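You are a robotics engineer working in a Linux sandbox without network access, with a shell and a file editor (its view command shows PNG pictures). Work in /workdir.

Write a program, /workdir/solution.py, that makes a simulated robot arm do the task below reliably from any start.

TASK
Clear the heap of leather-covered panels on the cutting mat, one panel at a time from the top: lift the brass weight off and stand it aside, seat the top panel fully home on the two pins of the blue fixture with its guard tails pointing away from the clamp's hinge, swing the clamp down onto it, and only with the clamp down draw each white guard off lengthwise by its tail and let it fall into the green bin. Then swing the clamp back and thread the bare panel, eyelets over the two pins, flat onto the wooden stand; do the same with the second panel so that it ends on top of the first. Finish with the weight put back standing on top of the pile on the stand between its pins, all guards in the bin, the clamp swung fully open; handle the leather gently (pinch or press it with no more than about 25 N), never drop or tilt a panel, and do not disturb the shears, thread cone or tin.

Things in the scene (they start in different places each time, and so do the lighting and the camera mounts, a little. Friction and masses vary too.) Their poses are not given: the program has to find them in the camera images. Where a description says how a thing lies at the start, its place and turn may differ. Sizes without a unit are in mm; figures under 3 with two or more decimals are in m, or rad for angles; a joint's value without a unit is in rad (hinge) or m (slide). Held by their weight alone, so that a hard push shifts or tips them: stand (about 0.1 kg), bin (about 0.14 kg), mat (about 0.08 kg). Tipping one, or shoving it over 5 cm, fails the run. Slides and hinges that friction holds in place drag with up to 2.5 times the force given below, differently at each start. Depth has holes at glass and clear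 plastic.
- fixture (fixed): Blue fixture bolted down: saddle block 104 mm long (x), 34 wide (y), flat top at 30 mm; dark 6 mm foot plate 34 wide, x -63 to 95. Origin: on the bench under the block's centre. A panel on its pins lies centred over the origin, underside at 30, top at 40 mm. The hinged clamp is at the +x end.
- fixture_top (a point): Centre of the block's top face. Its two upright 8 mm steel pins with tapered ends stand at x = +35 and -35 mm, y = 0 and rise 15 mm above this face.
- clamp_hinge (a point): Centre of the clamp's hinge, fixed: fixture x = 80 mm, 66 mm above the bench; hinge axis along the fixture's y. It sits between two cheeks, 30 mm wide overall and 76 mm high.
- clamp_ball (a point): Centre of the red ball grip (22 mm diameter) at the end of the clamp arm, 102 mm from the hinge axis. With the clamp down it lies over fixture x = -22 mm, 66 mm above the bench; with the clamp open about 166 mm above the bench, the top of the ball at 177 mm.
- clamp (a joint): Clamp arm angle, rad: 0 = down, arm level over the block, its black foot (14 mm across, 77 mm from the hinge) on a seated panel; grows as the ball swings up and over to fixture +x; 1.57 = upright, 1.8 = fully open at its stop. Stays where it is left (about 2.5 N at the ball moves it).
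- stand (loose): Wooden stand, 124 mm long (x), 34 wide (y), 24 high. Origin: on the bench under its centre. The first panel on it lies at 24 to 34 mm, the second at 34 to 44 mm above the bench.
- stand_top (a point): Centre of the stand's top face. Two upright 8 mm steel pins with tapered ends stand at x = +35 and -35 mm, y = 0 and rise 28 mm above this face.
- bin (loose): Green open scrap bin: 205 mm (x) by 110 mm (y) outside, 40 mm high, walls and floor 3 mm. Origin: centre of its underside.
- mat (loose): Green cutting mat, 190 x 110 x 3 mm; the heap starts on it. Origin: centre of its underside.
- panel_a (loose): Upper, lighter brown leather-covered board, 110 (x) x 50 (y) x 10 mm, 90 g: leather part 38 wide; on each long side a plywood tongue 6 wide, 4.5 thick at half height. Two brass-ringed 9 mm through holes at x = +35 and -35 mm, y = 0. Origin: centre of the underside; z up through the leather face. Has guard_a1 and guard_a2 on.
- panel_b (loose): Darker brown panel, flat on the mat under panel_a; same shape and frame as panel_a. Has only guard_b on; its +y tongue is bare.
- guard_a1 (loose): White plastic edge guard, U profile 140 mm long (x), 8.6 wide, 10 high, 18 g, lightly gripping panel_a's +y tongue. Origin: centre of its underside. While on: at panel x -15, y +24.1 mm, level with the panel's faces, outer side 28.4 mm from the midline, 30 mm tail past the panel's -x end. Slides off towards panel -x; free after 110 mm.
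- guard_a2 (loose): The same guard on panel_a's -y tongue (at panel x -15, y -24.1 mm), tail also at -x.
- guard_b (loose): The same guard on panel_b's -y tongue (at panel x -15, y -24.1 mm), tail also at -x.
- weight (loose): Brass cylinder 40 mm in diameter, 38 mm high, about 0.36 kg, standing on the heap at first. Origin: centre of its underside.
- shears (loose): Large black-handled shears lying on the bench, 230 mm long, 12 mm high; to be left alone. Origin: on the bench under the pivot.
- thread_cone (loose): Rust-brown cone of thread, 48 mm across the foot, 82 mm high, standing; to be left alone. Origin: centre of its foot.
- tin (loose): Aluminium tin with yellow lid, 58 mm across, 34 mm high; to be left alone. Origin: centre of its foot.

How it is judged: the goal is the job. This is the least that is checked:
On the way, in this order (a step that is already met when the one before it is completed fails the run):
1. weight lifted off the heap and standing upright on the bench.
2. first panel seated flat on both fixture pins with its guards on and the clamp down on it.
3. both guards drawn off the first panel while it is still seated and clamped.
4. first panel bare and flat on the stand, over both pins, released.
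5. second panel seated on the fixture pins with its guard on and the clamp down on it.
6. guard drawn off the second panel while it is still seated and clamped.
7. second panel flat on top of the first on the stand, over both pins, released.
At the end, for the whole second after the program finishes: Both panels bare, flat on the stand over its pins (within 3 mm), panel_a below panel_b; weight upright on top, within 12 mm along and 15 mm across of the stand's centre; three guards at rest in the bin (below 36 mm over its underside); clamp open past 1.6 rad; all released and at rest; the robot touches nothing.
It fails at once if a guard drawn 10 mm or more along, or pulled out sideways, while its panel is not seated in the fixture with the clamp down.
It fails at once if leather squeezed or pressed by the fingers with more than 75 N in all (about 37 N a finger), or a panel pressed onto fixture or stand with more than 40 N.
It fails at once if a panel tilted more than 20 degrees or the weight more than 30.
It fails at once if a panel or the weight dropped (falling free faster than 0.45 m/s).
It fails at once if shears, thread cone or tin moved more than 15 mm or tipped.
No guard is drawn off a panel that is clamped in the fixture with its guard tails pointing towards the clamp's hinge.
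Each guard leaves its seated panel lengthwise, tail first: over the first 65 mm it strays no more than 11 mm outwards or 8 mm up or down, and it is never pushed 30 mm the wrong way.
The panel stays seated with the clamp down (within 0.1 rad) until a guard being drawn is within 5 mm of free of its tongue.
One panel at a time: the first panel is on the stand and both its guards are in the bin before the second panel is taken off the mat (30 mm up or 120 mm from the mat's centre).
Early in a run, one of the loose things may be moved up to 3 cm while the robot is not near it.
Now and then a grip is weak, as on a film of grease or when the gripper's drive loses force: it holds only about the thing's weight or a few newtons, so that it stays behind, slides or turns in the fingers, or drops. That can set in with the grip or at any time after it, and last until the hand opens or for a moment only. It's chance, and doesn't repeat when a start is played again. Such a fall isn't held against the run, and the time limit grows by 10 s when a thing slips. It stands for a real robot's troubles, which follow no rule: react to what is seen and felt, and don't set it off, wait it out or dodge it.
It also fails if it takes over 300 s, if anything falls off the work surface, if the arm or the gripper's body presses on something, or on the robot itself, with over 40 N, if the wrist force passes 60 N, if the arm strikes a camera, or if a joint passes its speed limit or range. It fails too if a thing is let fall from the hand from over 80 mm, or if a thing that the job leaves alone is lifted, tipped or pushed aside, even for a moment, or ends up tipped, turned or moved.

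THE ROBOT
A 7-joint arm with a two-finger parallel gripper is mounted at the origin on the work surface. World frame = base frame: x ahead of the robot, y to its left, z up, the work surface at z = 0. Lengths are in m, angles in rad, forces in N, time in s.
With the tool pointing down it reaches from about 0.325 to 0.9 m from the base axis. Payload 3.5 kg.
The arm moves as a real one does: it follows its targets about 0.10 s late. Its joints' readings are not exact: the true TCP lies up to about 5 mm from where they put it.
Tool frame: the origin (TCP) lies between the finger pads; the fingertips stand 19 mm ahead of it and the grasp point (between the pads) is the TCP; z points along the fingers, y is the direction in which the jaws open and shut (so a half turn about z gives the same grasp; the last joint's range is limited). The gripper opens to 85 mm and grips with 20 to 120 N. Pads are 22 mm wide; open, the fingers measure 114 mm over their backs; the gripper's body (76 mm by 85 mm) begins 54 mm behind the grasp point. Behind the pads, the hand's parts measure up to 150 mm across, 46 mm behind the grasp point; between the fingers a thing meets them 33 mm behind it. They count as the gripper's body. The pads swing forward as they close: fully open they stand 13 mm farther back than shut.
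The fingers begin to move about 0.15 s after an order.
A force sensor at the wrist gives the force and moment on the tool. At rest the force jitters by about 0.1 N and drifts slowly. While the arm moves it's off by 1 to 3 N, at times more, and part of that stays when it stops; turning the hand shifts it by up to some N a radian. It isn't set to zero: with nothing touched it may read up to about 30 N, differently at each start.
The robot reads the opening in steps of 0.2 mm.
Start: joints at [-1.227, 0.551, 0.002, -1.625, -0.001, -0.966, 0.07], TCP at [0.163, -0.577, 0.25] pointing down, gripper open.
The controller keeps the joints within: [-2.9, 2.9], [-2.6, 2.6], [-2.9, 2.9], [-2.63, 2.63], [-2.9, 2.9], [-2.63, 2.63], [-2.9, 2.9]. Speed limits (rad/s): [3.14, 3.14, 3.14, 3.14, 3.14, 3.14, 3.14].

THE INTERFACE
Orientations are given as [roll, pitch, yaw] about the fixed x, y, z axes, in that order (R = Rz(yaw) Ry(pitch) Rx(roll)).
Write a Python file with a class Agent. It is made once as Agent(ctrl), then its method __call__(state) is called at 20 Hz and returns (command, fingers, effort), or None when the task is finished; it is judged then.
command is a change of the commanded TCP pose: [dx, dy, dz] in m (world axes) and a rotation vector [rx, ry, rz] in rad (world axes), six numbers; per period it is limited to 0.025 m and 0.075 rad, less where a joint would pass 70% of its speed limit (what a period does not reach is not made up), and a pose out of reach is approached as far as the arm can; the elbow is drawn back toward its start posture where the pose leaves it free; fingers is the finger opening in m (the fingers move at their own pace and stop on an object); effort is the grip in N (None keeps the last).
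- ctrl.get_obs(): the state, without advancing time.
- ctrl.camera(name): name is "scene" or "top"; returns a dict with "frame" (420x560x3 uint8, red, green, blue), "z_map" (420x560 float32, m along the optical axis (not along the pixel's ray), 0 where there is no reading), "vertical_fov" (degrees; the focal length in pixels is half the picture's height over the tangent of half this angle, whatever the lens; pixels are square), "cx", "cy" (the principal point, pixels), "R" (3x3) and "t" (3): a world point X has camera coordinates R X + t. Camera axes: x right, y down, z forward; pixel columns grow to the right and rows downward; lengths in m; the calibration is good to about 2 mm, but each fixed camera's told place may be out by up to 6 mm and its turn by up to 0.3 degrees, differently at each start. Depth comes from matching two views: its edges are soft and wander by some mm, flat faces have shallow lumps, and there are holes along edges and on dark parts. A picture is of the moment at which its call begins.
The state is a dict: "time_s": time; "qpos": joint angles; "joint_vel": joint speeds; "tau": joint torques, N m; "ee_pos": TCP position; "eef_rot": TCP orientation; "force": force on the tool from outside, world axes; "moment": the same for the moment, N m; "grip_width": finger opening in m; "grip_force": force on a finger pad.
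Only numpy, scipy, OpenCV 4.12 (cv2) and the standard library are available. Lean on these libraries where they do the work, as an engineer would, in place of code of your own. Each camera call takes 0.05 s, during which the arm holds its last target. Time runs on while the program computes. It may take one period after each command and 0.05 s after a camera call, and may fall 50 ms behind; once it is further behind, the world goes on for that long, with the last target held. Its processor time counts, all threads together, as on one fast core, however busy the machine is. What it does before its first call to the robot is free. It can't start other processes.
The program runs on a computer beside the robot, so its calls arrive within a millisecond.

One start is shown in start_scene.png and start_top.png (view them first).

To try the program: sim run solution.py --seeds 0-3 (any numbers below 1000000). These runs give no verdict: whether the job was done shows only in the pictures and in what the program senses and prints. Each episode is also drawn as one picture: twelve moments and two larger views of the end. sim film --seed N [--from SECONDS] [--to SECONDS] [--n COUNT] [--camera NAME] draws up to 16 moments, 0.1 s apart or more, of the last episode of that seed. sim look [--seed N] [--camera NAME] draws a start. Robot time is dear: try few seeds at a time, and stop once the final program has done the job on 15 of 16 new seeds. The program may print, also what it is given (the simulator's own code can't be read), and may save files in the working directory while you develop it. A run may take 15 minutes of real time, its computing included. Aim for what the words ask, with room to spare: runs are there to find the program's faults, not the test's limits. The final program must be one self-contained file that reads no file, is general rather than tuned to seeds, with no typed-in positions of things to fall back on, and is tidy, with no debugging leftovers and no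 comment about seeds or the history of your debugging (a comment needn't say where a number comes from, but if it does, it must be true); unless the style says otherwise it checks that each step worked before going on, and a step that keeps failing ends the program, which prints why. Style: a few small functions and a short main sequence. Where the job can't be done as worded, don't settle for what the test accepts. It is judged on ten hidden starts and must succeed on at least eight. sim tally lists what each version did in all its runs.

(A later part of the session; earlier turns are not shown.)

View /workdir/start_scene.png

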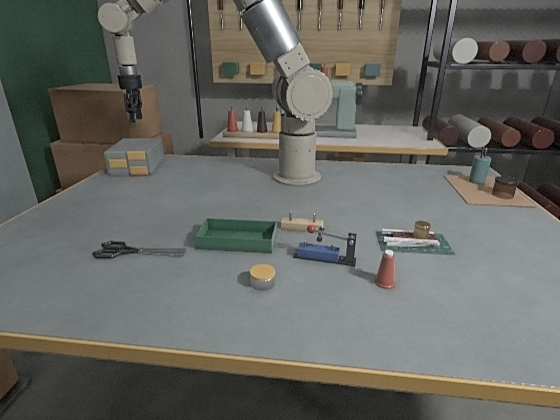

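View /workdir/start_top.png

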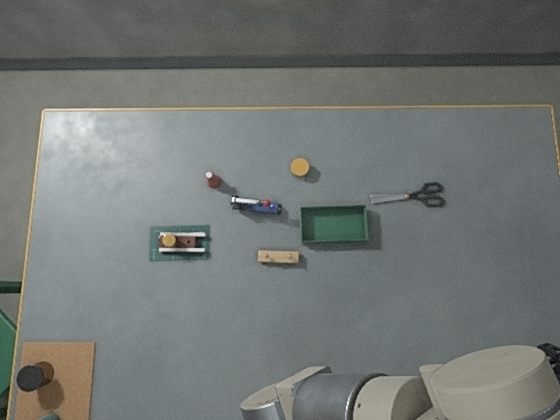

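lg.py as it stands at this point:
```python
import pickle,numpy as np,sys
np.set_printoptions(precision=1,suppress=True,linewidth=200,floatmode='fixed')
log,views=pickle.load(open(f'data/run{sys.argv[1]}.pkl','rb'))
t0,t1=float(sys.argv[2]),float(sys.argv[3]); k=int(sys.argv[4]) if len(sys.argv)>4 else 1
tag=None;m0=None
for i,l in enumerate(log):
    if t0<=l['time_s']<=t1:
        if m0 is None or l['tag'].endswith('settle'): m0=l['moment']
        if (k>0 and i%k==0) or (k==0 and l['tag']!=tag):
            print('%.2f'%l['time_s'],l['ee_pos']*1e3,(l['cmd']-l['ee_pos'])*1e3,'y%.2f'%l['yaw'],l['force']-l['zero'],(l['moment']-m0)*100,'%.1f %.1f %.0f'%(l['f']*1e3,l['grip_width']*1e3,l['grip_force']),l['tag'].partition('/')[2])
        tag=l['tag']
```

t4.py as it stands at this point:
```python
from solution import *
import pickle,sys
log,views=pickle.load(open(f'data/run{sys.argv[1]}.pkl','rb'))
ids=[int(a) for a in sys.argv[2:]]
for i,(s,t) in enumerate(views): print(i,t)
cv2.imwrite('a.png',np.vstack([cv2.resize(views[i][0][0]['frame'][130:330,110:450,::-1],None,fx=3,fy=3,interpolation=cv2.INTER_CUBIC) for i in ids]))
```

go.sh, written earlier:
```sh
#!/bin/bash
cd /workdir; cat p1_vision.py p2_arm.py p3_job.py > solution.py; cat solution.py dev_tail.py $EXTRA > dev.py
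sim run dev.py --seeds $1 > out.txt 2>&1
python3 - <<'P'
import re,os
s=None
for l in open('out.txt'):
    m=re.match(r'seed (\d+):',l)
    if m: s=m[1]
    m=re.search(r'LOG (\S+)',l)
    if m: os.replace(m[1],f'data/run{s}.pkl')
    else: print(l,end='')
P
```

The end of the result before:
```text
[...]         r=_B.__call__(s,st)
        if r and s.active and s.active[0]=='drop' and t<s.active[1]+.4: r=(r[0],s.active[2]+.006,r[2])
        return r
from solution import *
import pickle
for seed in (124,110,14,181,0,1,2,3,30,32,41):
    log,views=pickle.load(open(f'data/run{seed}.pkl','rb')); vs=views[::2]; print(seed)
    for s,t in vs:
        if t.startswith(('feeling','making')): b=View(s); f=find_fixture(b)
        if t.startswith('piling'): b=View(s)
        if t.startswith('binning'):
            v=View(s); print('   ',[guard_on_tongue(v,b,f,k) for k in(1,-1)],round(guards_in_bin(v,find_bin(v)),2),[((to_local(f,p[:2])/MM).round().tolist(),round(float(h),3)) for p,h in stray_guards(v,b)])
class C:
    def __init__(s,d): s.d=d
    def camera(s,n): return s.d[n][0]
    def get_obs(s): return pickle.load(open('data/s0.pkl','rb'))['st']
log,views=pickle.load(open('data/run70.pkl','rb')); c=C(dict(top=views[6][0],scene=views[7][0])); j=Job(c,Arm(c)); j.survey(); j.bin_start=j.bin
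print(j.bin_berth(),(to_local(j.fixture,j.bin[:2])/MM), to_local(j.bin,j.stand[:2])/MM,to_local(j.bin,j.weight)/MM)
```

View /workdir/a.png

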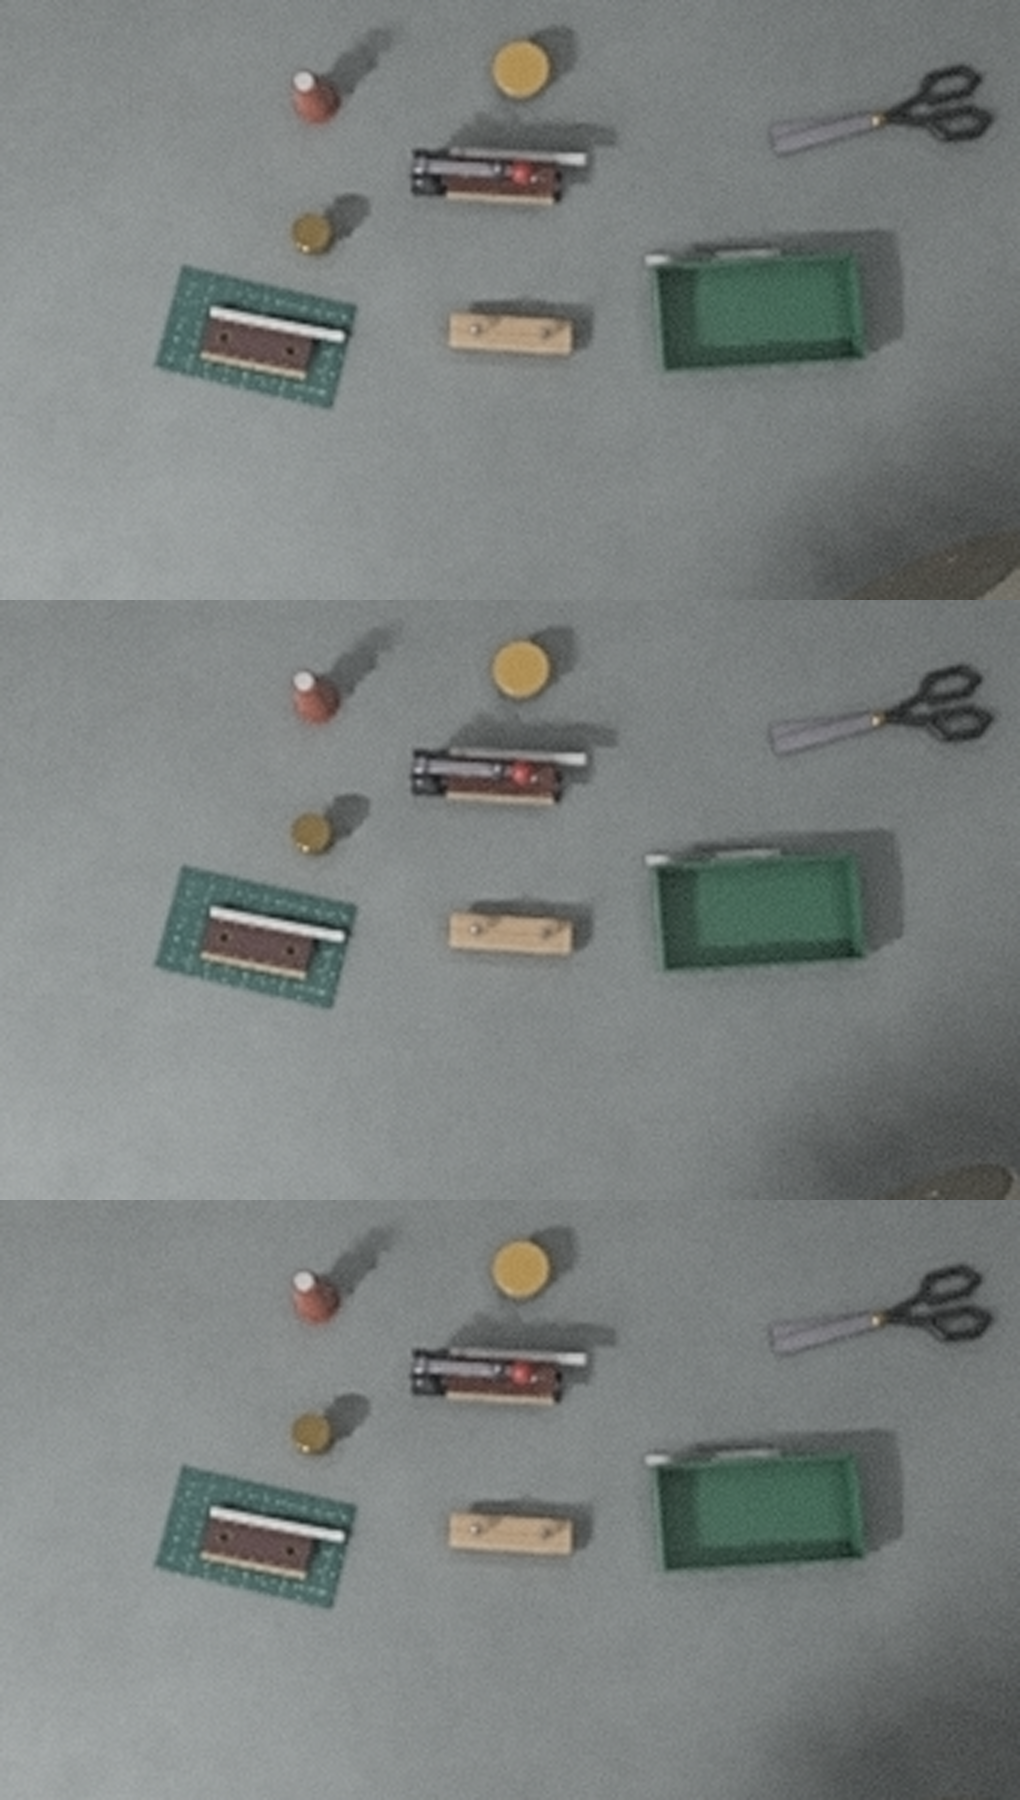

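```bash
cd /workdir && python3 lg.py 304 66 80 0 | cut -c1-160; (echo "FAULTS=[('binning a guard/draw_guard',1,1.0,'drop'),('binning a guard/travel',2,0.0,'drop'),('piling a panel on the stand/thread/travel',1,0.3,'drop')]"; cat x_fault.py) > x1.py; EXTRA=x1.py ./go.sh 305
```

```text
66.01 [695.3 -98.3  65.9] [ 0.6 -0.1  1.3] y1.63 [-0.5  0.3 -0.6] [0.0 0.0 0.0] 36.2 33.6 0 release
66.06 [695.8 -98.5  66.4] [0.1 0.0 1.7] y1.63 [ 0.2  0.1 -0.2] [-1.0 -6.0 -0.1] 36.2 36.1 0 draw_guard/reach/travel
66.86 [ 675.8 -138.6  119.1] [-1.4 -5.3  1.2] y1.63 [-0.8 -2.2 -0.7] [-18.9   4.2  -0.4] 17.6 17.6 0 draw_guard/reach
68.26 [ 674.4 -143.8   51.0] [ 0.0 -0.1 -0.7] y1.63 [ 0.2 -0.1  0.6] [0.0 0.0 0.0] 17.6 17.6 0 draw_guard/pinch/settle
68.51 [ 674.3 -143.9   50.1] [0.1 0.1 0.1] y1.63 [ 0.0 -0.1 -0.1] [-0.3  0.6 -1.1] 16.3 17.6 0 draw_guard/pinch
69.26 [ 674.4 -143.8   50.3] [ 0.0 -0.5 -0.0] y1.63 [-0.1  0.2 -0.1] [-0.3  0.7  0.0] 1.6 7.1 39 draw_guard
71.46 [ 681.3 -274.1   50.0] [0.4 0.4 0.9] y1.63 [-0.4 -0.4 -0.5] [-2.3  1.8 -0.4] 1.6 7.1 39 travel
73.41 [ 427.6 -389.1   74.8] [-1.4  0.1 -1.2] y1.48 [0.0 0.0 0.0] [-5.0  8.4 -1.2] 1.6 7.1 39 
74.06 [ 426.1 -388.6   45.3] [ 0.1 -0.4 -1.4] y1.48 [ 1.0  1.1 -0.0] [0.0 0.0 0.0] 1.6 7.1 39 settle
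74.31 [ 425.8 -388.6   43.5] [ 0.4 -0.4 -0.4] y1.48 [-0.0  0.1 -0.2] [ 0.9  2.0 -0.2] 1.6 7.1 39 press
75.36 [ 426.3 -389.0   28.3] [-0.1 -0.0 -1.4] y1.48 [-0.2  0.1  0.0] [1.1 1.0 0.2] 1.6 7.1 39 release
75.81 [ 426.3 -389.0   28.1] [-0.1  0.0  0.5] y1.48 [-0.1 -0.0  0.0] [2.0 1.2 0.5] 15.1 15.1 0 look/travel
77.91 [ 248.9 -499.5  206.4] [ 1.1 -0.5  0.3] y1.19 [-0.3 -0.8  0.2] [-1.2  4.9 -1.6] 15.1 15.1 0 look
78.26 [ 250.7 -499.4  206.5] [-0.6 -0.4  0.2] y1.19 [ 0.1 -0.3 -0.0] [ 1.6  0.5 -1.5] 17.6 15.1 0 draw_guard/reach/travel
seed 305: ran (239.67 s, 1.67 s of it while the program computed)
  peaks (forces smoothed over 0.04 s; joint_speed as a share of its limit): {'wrist_N': 15.46, 'joint_speed': 0.49}
  printed:
       cal weight [2.9, -0.5] resid [2.9, -0.5]
       cal weight aside [5.5, -0.6] resid [2.6, -0.1]
    0-26 standing the weight aside
    26-33 opening the clamp
       cal fixture [5.3, -4.7] resid [-0.1, -3.6]
    33-45 feeling for the fixture
    45-45 making room to draw the guards
       thread off [0.0, -0.1] dz 0.3 tries 1
       cal panel [3.5, -0.7] resid [0.0, -0.0]
    45-56 seating a panel
    56-65 closing the clamp
    68 s, binning a guard: the grip went weak
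       FAULT binning a guard/draw_guard drop 77 [681.6, -144.3, 50.3]
    77 s, binning a guard: it slipped out of the fingers
    86 s, binning a guard: the grip went weak
    94 s, binning a guard: the grip went weak
    65-110 binning a guard
       FAULT binning a guard/travel drop 118 [615.9, -227.3, 71.8]
    118 s, binning a guard: it slipped out of the fingers
    121 s, binning a guard: the guard is not in the bin
    122 s, binning a guard: the guard is not in the bin
    110-134 binning a guard
    134-143 opening the clamp
       thread off [-0.0, -0.1] dz 0.1 tries 1
       cal stand [5.7, -9.4] resid [2.1, -4.0]
    143-169 piling a panel on the stand
       thread off [0.0, -0.1] dz 0.2 tries 1
       cal panel [3.7, -1.0] resid [0.3, -0.1]
    169-179 seating a panel
    179-189 closing the clamp
    189-202 binning a guard
    202-211 opening the clamp
       thread off [0.0, -0.1] dz -0.0 tries 1
       cal stand [5.3, -10.5] resid [-0.1, -1.7]
    211-225 piling a panel on the stand
    225-238 putting the weight on the pile
seed 305 drawn, picture: /workdir/pics/film_53_305.png
1 run
```

```bash
cd /workdir && python3 lg.py 305 67.3 68.8 1 | cut -c1-160; echo; python3 lg.py 305 84.5 86.5 2 | cut -c1-160; echo;  python3 lg.py 305 92.5 94.5 2 | cut -c1-160; python3 lg.py 305 100 105 3 | cut -c1-160; python3 t4.py 305 16 18 20 | tail -22
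```

View /workdir/a.png

```text
67.34 [ 681.6 -144.3   52.0] [-0.1 -0.0 -1.7] y1.59 [ 0.3 -0.1  1.3] [0.0 0.0 0.0] 17.6 17.6 0 draw_guard/reach
67.39 [ 681.5 -144.2   50.9] [ 0.0 -0.1 -0.7] y1.59 [0.5 0.0 1.2] [0.0 0.0 0.0] 17.6 17.6 0 draw_guard/pinch/settle
67.44 [ 681.4 -144.2   50.2] [ 0.2 -0.1  0.1] y1.59 [ 0.3 -0.0  1.0] [0.0 0.0 0.0] 17.6 17.6 0 draw_guard/pinch/settle
67.49 [ 681.4 -144.2   50.0] [ 0.2 -0.1  0.3] y1.59 [ 0.3 -0.2  1.1] [0.0 0.0 0.0] 17.6 17.6 0 draw_guard/pinch/settle
67.54 [ 681.5 -144.3   50.1] [0.1 0.0 0.2] y1.59 [ 0.5 -0.1  1.2] [0.0 0.0 0.0] 17.6 17.6 0 draw_guard/pinch/settle
67.59 [ 681.5 -144.4   50.2] [0.0 0.1 0.1] y1.59 [0.4 0.0 1.3] [0.0 0.0 0.0] 17.6 17.6 0 draw_guard/pinch/settle
67.64 [ 681.5 -144.4   50.1] [0.1 0.1 0.1] y1.59 [-0.1 -0.0 -0.1] [0.4 1.1 0.2] 16.3 17.6 0 draw_guard/pinch
67.69 [ 681.4 -144.4   50.1] [0.1 0.1 0.2] y1.59 [-0.1  0.1 -0.0] [0.7 1.4 0.3] 15.0 17.6 0 draw_guard/pinch
67.74 [ 681.5 -144.4   50.2] [0.1 0.1 0.1] y1.59 [-0.2  0.0 -0.0] [0.3 1.2 0.1] 13.7 17.6 0 draw_guard/pinch
67.79 [ 681.5 -144.4   50.2] [0.1 0.1 0.1] y1.59 [-0.0  0.1  0.1] [0.0 0.8 0.4] 12.4 17.6 0 draw_guard/pinch
67.84 [ 681.4 -144.4   50.1] [0.1 0.1 0.1] y1.59 [-0.1  0.0 -0.0] [ 0.1  1.6 -0.4] 11.1 16.4 0 draw_guard/pinch
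67.89 [ 681.4 -144.4   50.2] [0.2 0.1 0.1] y1.59 [-0.2  0.1 -0.1] [0.4 0.7 0.3] 9.8 15.1 0 draw_guard/pinch
67.94 [ 681.4 -144.4   50.2] [0.1 0.1 0.1] y1.59 [-0.1  0.1  0.1] [ 0.5  0.7 -0.8] 8.5 13.8 0 draw_guard/pinch
67.99 [ 681.4 -144.3   50.2] [0.2 0.0 0.1] y1.59 [-0.1 -0.0  0.0] [ 0.3  1.4 -0.0] 7.2 12.4 0 draw_guard/pinch
68.04 [ 681.3 -144.3   50.1] [ 0.2 -0.0  0.1] y1.59 [-0.1 -0.1  0.0] [0.5 1.3 0.1] 5.9 11.1 0 draw_guard/pinch
68.09 [ 681.4 -144.3   50.2] [ 0.2 -0.0  0.1] y1.59 [ 0.0  0.1 -0.1] [ 0.4 -0.2 -0.4] 4.6 9.9 0 draw_guard/pinch
68.14 [ 681.3 -144.3   50.2] [ 0.2 -0.0  0.1] y1.59 [ 0.1 -0.0 -0.0] [0.6 2.3 1.6] 3.3 8.6 1 draw_guard/pinch
68.19 [ 681.3 -144.3   50.2] [ 0.2 -0.0  0.0] y1.59 [-0.3 -0.1  0.5] [2.2 4.9 1.2] 2.0 7.6 23 draw_guard/pinch
68.24 [ 681.3 -144.3   50.3] [ 0.2 -0.0 -0.0] y1.59 [-0.1  0.0  0.5] [1.9 4.4 0.8] 1.6 7.1 39 draw_guard/pinch
68.29 [ 681.4 -144.3   50.3] [ 0.1 -0.0 -0.0] y1.59 [-0.2  0.0  0.5] [ 1.6  3.1 -0.1] 1.6 7.1 39 draw_guard/pinch
68.34 [ 681.5 -144.3   50.3] [ 0.0 -0.0 -0.0] y1.59 [-0.1 -0.0  0.1] [0.7 1.8 0.3] 1.6 7.1 39 draw_guard/pinch
68.39 [ 681.5 -144.3   50.3] [ 0.0 -0.5 -0.0] y1.59 [0.0 0.0 0.0] [ 0.8  1.3 -0.1] 1.6 7.1 39 draw_guard
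68.44 [ 681.5 -144.2   50.3] [ 0.0 -0.5 -0.0] y1.59 [-0.1  0.1 -0.2] [-0.2  0.7 -0.3] 1.6 8.4 7 release
68.49 [ 681.6 -144.2   50.3] [-0.1 -0.3 -0.1] y1.59 [ 0.1  0.1 -0.1] [ 1.5  1.1 -0.2] 1.6 8.4 3 release
68.54 [ 681.8 -144.3   50.4] [-0.2 -0.0 -0.1] y1.59 [-0.0  0.1 -0.1] [0.1 1.3 0.2] 1.6 8.4 3 release
68.59 [ 681.8 -144.4   50.4] [-0.3  0.1 -0.1] y1.59 [-0.0 -0.0 -0.1] [1.2 0.9 0.3] 1.6 8.4 3 release
68.64 [ 681.7 -144.4   50.4] [-0.2  0.1 -0.1] y1.59 [-0.0  0.1 -0.1] [ 1.6  0.4 -0.4] 20.6 8.6 3 release
68.69 [ 681.7 -144.4   50.4] [-0.2  0.1 -0.1] y1.59 [ 0.1 -0.0 -0.1] [1.5 1.2 0.4] 20.6 8.6 3 release
68.74 [ 681.7 -144.4   50.4] [-0.2  0.1 -0.1] y1.59 [ 0.0 -0.0 -0.0] [-0.3  0.4 -0.1] 20.6 8.6 3 release
68.79 [ 681.7 -144.3   50.4] [-0.2  0.1 -0.1] y1.59 [ 0.1 -0.0 -0.1] [-0.2 -0.1 -0.3] 20.6 8.6 3 release

84.59 [ 681.6 -146.3   50.2] [-0.0 -0.0  0.1] y1.59 [-0.2 -0.1  0.0] [0.1 0.0 0.1] 4.6 9.9 0 draw_guard/pinch
84.69 [ 681.6 -146.3   50.2] [ 0.0 -0.0  0.0] y1.59 [-0.4  0.0  0.2] [1.4 4.0 0.8] 2.0 7.6 23 draw_guard/pinch
84.79 [ 681.6 -146.3   50.3] [-0.0 -0.0 -0.0] y1.59 [-0.2 -0.1  0.3] [0.7 0.3 0.6] 1.6 7.1 39 draw_guard/pinch
84.89 [ 681.7 -146.3   50.3] [-0.1 -0.5 -0.0] y1.59 [-0.2 -0.2  0.3] [0.9 1.2 0.2] 1.6 7.1 39 draw_guard
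84.99 [ 681.7 -146.3   50.3] [ 0.0 -5.2 -0.0] y1.59 [-0.2  0.1  0.3] [3.9 2.0 1.2] 1.6 7.1 39 draw_guard
85.09 [ 681.8 -147.6   50.3] [  0.1 -10.8  -0.0] y1.59 [0.0 1.0 0.2] [11.4  0.1 -0.1] 1.6 7.1 39 draw_guard
85.19 [ 682.0 -154.7   50.8] [  0.1 -10.6  -0.5] y1.59 [-0.2  0.3 -1.5] [ 9.5 -1.8  0.2] 1.6 7.1 39 draw_guard
85.29 [ 681.9 -163.0   50.7] [ 0.3 -9.2 -0.4] y1.59 [-0.0 -0.1 -0.1] [-1.9  0.7  0.2] 1.6 7.1 39 draw_guard
85.39 [ 682.1 -169.9   50.4] [ 0.3 -9.3 -0.1] y1.59 [ 0.3  0.1 -0.2] [-0.5 -0.2  0.8] 1.6 7.1 39 draw_guard
85.49 [ 682.3 -176.4   50.3] [ 0.3 -9.7 -0.0] y1.59 [-0.2 -0.2  0.4] [ 3.4 -0.1  0.1] 1.6 7.1 39 draw_guard
85.59 [ 682.5 -183.1   50.3] [ 0.2 -9.9  0.0] y1.59 [-0.4 -0.3 -0.2] [3.5 0.2 0.1] 1.6 7.1 39 draw_guard
85.69 [ 682.6 -190.0   50.3] [ 0.2 -9.9  0.0] y1.59 [-0.2 -0.0 -0.2] [ 4.0 -1.1 -0.4] 1.6 7.1 39 draw_guard
85.79 [ 682.8 -196.8   50.2] [  0.2 -10.0   0.0] y1.59 [-0.2  0.3 -0.3] [ 4.3 -0.7 -0.8] 1.6 7.1 39 draw_guard
85.89 [ 683.0 -203.7   50.2] [  0.2 -10.0   0.1] y1.59 [-0.4 -0.1  0.3] [ 4.4 -0.5 -0.0] 1.6 7.1 39 draw_guard
85.99 [ 683.1 -210.6   50.2] [ 0.2 -5.7  0.1] y1.59 [-0.2  0.3 -0.5] [1.4 0.1 0.5] 1.6 8.4 3 release
86.09 [ 683.1 -217.3   50.1] [0.0 5.8 0.1] y1.59 [-0.3 -0.4 -0.1] [-6.8 -2.3  0.4] 1.6 8.6 1 release
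86.19 [ 682.9 -215.8   49.9] [0.3 5.2 0.3] y1.59 [ 0.5 -0.8  0.1] [-6.9 -1.9 -0.1] 20.6 8.6 1 release
86.29 [ 683.3 -209.6   49.4] [-0.2 -1.0  0.7] y1.59 [ 0.4  0.3 -0.2] [-6.2  1.3  1.2] 20.6 6.9 44 release
86.39 [ 683.4 -209.8   49.9] [-0.3 -0.8  0.3] y1.59 [-0.1 -0.0 -0.2] [-1.4 -0.3  0.1] 20.6 12.8 0 release
86.49 [ 683.5 -209.7   50.0] [-0.4 -0.8  3.3] y1.59 [ 0.0 -0.5 -0.3] [-1.0 -0.1 -0.1] 20.6 20.6 0 

92.59 [ 683.1 -210.3   55.4] [-0.0 -0.0 -3.4] y1.59 [-0.6  1.0 -0.6] [-0.3  0.6  0.0] 17.6 17.6 0 draw_guard/reach
92.69 [ 683.2 -210.3   53.1] [-0.0 -0.0 -2.6] y1.59 [-0.4  0.8 -0.7] [0.1 0.2 0.2] 17.6 17.6 0 draw_guard/reach
92.79 [ 683.0 -210.2   50.9] [ 0.1 -0.1 -0.6] y1.59 [-0.2  0.4 -0.6] [0.0 0.0 0.0] 17.6 17.6 0 draw_guard/pinch/settle
92.89 [ 682.9 -210.1   49.9] [ 0.2 -0.1  0.3] y1.59 [-0.5  0.4 -0.5] [0.0 0.0 0.0] 17.6 17.6 0 draw_guard/pinch/settle
92.99 [ 683.2 -210.3   50.1] [-0.1  0.0  0.1] y1.59 [-0.3  0.6 -0.1] [0.0 0.0 0.0] 17.6 17.6 0 draw_guard/pinch/settle
93.09 [ 683.0 -210.2   49.9] [ 0.1 -0.1  0.3] y1.59 [-0.2 -0.1 -0.1] [-0.1  0.6  0.5] 15.0 17.6 0 draw_guard/pinch
93.19 [ 683.1 -210.2   50.0] [ 0.1 -0.1  0.3] y1.59 [-0.1 -0.1  0.0] [ 0.1 -0.1  1.0] 12.4 17.6 0 draw_guard/pinch
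93.29 [ 683.0 -210.2   49.9] [ 0.1 -0.1  0.4] y1.59 [-0.2 -0.2 -0.0] [-0.2  0.8 -0.2] 9.8 15.1 0 draw_guard/pinch
93.39 [ 683.0 -210.2   49.9] [ 0.1 -0.1  0.4] y1.59 [-0.2 -0.0 -0.0] [0.1 1.2 0.4] 7.2 12.4 0 draw_guard/pinch
93.49 [ 683.1 -210.2   50.0] [ 0.0 -0.1  0.2] y1.59 [-0.2 -0.1 -0.0] [0.7 1.2 0.4] 4.6 9.9 0 draw_guard/pinch
93.59 [ 683.1 -210.2   50.2] [ 0.0 -0.0  0.1] y1.59 [-0.1 -0.0 -0.1] [0.1 1.1 0.5] 2.0 7.6 22 draw_guard/pinch
93.69 [ 683.1 -210.2   50.2] [ 0.0 -0.0  0.1] y1.59 [-0.2 -0.0 -0.1] [1.0 1.9 1.6] 1.6 6.9 39 draw_guard/pinch
93.79 [ 683.1 -210.2   50.2] [ 0.0 -0.5  0.0] y1.59 [-0.1 -0.0 -0.2] [0.9 2.1 1.2] 1.6 6.9 39 draw_guard
93.89 [ 683.1 -210.2   50.2] [-0.0 -0.2  0.0] y1.59 [-0.2  0.1 -0.2] [0.4 0.9 0.7] 1.6 8.4 6 release
93.99 [ 683.0 -210.7   50.2] [0.1 0.4 0.0] y1.59 [-0.2  0.0 -0.2] [1.0 0.8 0.7] 1.6 8.4 6 release
94.09 [ 683.1 -210.5   50.2] [-0.0  0.3  0.0] y1.59 [-0.1  0.1 -0.2] [-0.2  1.4  0.6] 20.4 8.4 6 release
94.19 [ 683.1 -210.4   50.2] [-0.0  0.2  0.0] y1.59 [-0.2  0.1 -0.2] [0.7 0.1 0.2] 20.4 8.4 6 release
94.29 [ 683.2 -210.3   50.2] [-0.0  0.1  0.6] y1.59 [-0.1 -0.0  0.0] [1.1 0.6 0.8] 20.4 20.1 0 
94.39 [ 683.2 -210.3   50.3] [-0.0 -0.0  6.4] y1.59 [-0.3 -0.0 -0.2] [0.5 0.7 0.2] 20.4 20.4 0 
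94.49 [ 682.7 -209.9   52.5] [ 0.5 -0.4 12.7] y1.59 [-0.1  0.3 -1.2] [0.8 1.5 0.8] 20.4 20.4 0 
100.14 [ 683.2 -210.5   64.0] [-0.1  0.3 -3.7] y1.59 [-0.2  0.8 -0.3] [-0.3 -2.7  0.5] 17.6 17.6 0 draw_guard/reach
100.29 [ 683.3 -210.4   60.6] [-0.2  0.1 -3.8] y1.59 [-0.5  1.0 -0.6] [-0.3 -3.1  0.1] 17.6 17.6 0 draw_guard/reach
100.44 [ 683.1 -210.3   56.6] [ 0.0 -0.0 -3.4] y1.59 [-0.3  0.8 -0.7] [-0.3 -1.7  0.8] 17.6 17.6 0 draw_guard/reach
100.59 [ 683.2 -210.3   53.1] [-0.0 -0.0 -2.6] y1.59 [-0.3  0.7 -0.7] [-0.6 -2.4 -0.2] 17.6 17.6 0 draw_guard/reach
100.74 [ 682.9 -210.1   50.2] [ 0.2 -0.1  0.1] y1.59 [-0.5  0.8 -1.1] [0.0 0.0 0.0] 17.6 17.6 0 draw_guard/pinch/settle
100.89 [ 683.2 -210.3   50.1] [-0.0  0.0  0.1] y1.59 [-0.3  0.6 -0.4] [0.0 0.0 0.0] 17.6 17.6 0 draw_guard/pinch/settle
101.04 [ 683.1 -210.2   50.0] [ 0.1 -0.1  0.3] y1.59 [ 0.1  0.1 -0.1] [ 0.7  0.8 -0.3] 13.7 17.6 0 draw_guard/pinch
101.19 [ 683.0 -210.2   49.9] [ 0.2 -0.1  0.4] y1.59 [-0.1  0.0 -0.1] [0.6 1.4 0.6] 9.8 15.1 0 draw_guard/pinch
101.34 [ 683.1 -210.2   50.0] [ 0.1 -0.1  0.3] y1.59 [ 0.1  0.2 -0.1] [ 0.8  1.0 -0.1] 5.9 11.1 0 draw_guard/pinch
101.49 [ 683.1 -210.2   50.2] [ 0.0 -0.0  0.1] y1.59 [-0.0  0.0  0.0] [1.2 1.7 0.2] 2.0 7.6 22 draw_guard/pinch
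101.64 [ 683.1 -210.2   50.2] [ 0.0 -0.0  0.1] y1.59 [-0.0 -0.1 -0.2] [0.1 2.8 1.2] 1.6 6.9 39 draw_guard/pinch
101.79 [ 683.1 -210.2   50.2] [ 0.1 -5.1  0.0] y1.59 [-0.1  0.3 -0.1] [4.7 4.9 1.5] 1.6 6.9 39 draw_guard
101.94 [ 683.7 -214.4   50.7] [ -0.2 -11.0  -0.5] y1.59 [-0.1 -0.0 -0.9] [ 3.7  1.5 -0.1] 1.6 6.9 39 draw_guard
102.09 [ 683.4 -226.7   50.7] [ 0.3 -8.9 -0.4] y1.59 [-0.3 -0.4 -1.2] [-3.0  2.2  0.4] 1.6 6.9 39 draw_guard
102.24 [ 683.6 -236.3   50.2] [ 0.4 -9.3  0.0] y1.59 [ 0.4 -0.2 -0.4] [-0.1  0.9  0.0] 1.6 6.9 39 draw_guard
102.39 [ 683.9 -246.2   50.2] [ 0.3 -9.5  0.1] y1.59 [ 0.1 -0.4 -0.4] [0.4 1.8 0.7] 1.6 6.9 39 draw_guard
102.54 [ 684.2 -256.1   50.2] [ 0.3 -9.7  0.1] y1.59 [-0.3  0.4 -1.0] [-0.3  0.9 -0.4] 1.6 6.9 39 draw_guard
102.69 [ 684.5 -266.1   50.2] [ 0.2 -7.6  0.1] y1.59 [ 0.1  0.1 -0.4] [-1.0  1.0  0.8] 1.6 6.9 39 draw_guard
102.84 [ 684.3 -274.6   50.0] [0.4 0.3 0.2] y1.59 [ 0.4 -0.7 -0.4] [-5.2  1.6  0.2] 1.6 6.9 39 draw_guard
102.99 [ 684.7 -273.9   50.0] [-0.1 -0.3  3.3] y1.59 [ 0.4  0.3 -0.5] [ 2.2 -0.4 -0.1] 1.6 6.9 39 travel
103.14 [ 683.0 -274.0   51.9] [ 1.6 -0.3 15.0] y1.59 [-0.0 -0.2 -1.3] [-1.8  3.6 -0.0] 1.6 6.9 39 travel
103.29 [ 685.0 -274.3   67.3] [-0.4  0.0  6.7] y1.59 [ 0.7 -0.8  0.5] [0.1 1.1 0.3] 1.6 6.9 39 travel
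103.44 [ 686.3 -274.5   76.3] [-6.2  2.6 -2.3] y1.59 [0.1 0.1 0.2] [0.1 1.3 0.1] 1.6 6.9 39 travel
103.59 [ 679.5 -271.3   72.6] [-21.7  11.0   1.3] y1.59 [ 1.3 -0.8 -1.1] [-5.2 -6.1 -0.6] 1.6 6.9 39 travel
103.74 [ 656.9 -259.8   72.3] [-30.5  16.0   1.5] y1.58 [ 1.0 -0.8  0.7] [-2.8 -2.3  0.2] 1.6 6.9 39 travel
103.89 [ 626.7 -243.5   73.5] [-30.8  15.6  -9.1] y1.57 [ 0.0 -0.0 -0.7] [-0.1  3.8 -0.5] 1.6 6.9 39 travel
104.04 [ 595.1 -226.8   65.2] [-29.2  14.6   8.7] y1.56 [-0.9  0.4 -2.6] [-0.6  1.8 -0.8] 1.6 6.9 39 travel
104.19 [ 566.4 -211.8   73.9] [-32.2  16.1   0.1] y1.55 [ 1.0 -0.3  1.1] [-4.2 -3.0 -1.0] 1.6 6.9 39 travel
104.34 [ 535.1 -195.2   75.5] [-32.4  16.0  -1.6] y1.54 [0.6 0.7 0.3] [-1.5  2.3 -1.3] 1.6 6.9 39 travel
104.49 [ 503.7 -178.7   75.4] [-23.3  11.2  -1.4] y1.54 [ 0.4  0.6 -0.3] [-0.8  4.1 -1.6] 1.6 6.9 39 travel
104.64 [ 481.7 -167.1   75.9] [-5.8  2.0 -1.9] y1.54 [-0.8  0.6 -0.7] [ 2.0  9.7 -1.4] 1.6 6.9 39 travel
104.79 [ 477.9 -165.4   75.2] [-2.0  0.2 -5.4] y1.54 [ 0.8 -0.4 -0.1] [-1.8  2.6 -1.8] 1.6 6.9 39 
104.94 [ 477.7 -165.7   70.5] [-1.9  0.6 -8.8] y1.54 [ 0.7 -0.3 -0.1] [-2.6  0.4 -1.9] 1.6 6.9 39 
12 binning a guard/look
13 binning a guard/look
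14 binning a guard/look
15 binning a guard/look
16 binning a guard/look
17 binning a guard/look
18 binning a guard/look
19 binning a guard/look
20 binning a guard/look
21 binning a guard/look
22 binning a guard/look
23 binning a guard/look
24 binning a guard/look
25 binning a guard/look
26 piling a panel on the stand/look
27 piling a panel on the stand/look
28 binning a guard/look
29 binning a guard/look
30 piling a panel on the stand/look
31 piling a panel on the stand/look
32 putting the weight on the pile/look
33 putting the weight on the pile/look
```

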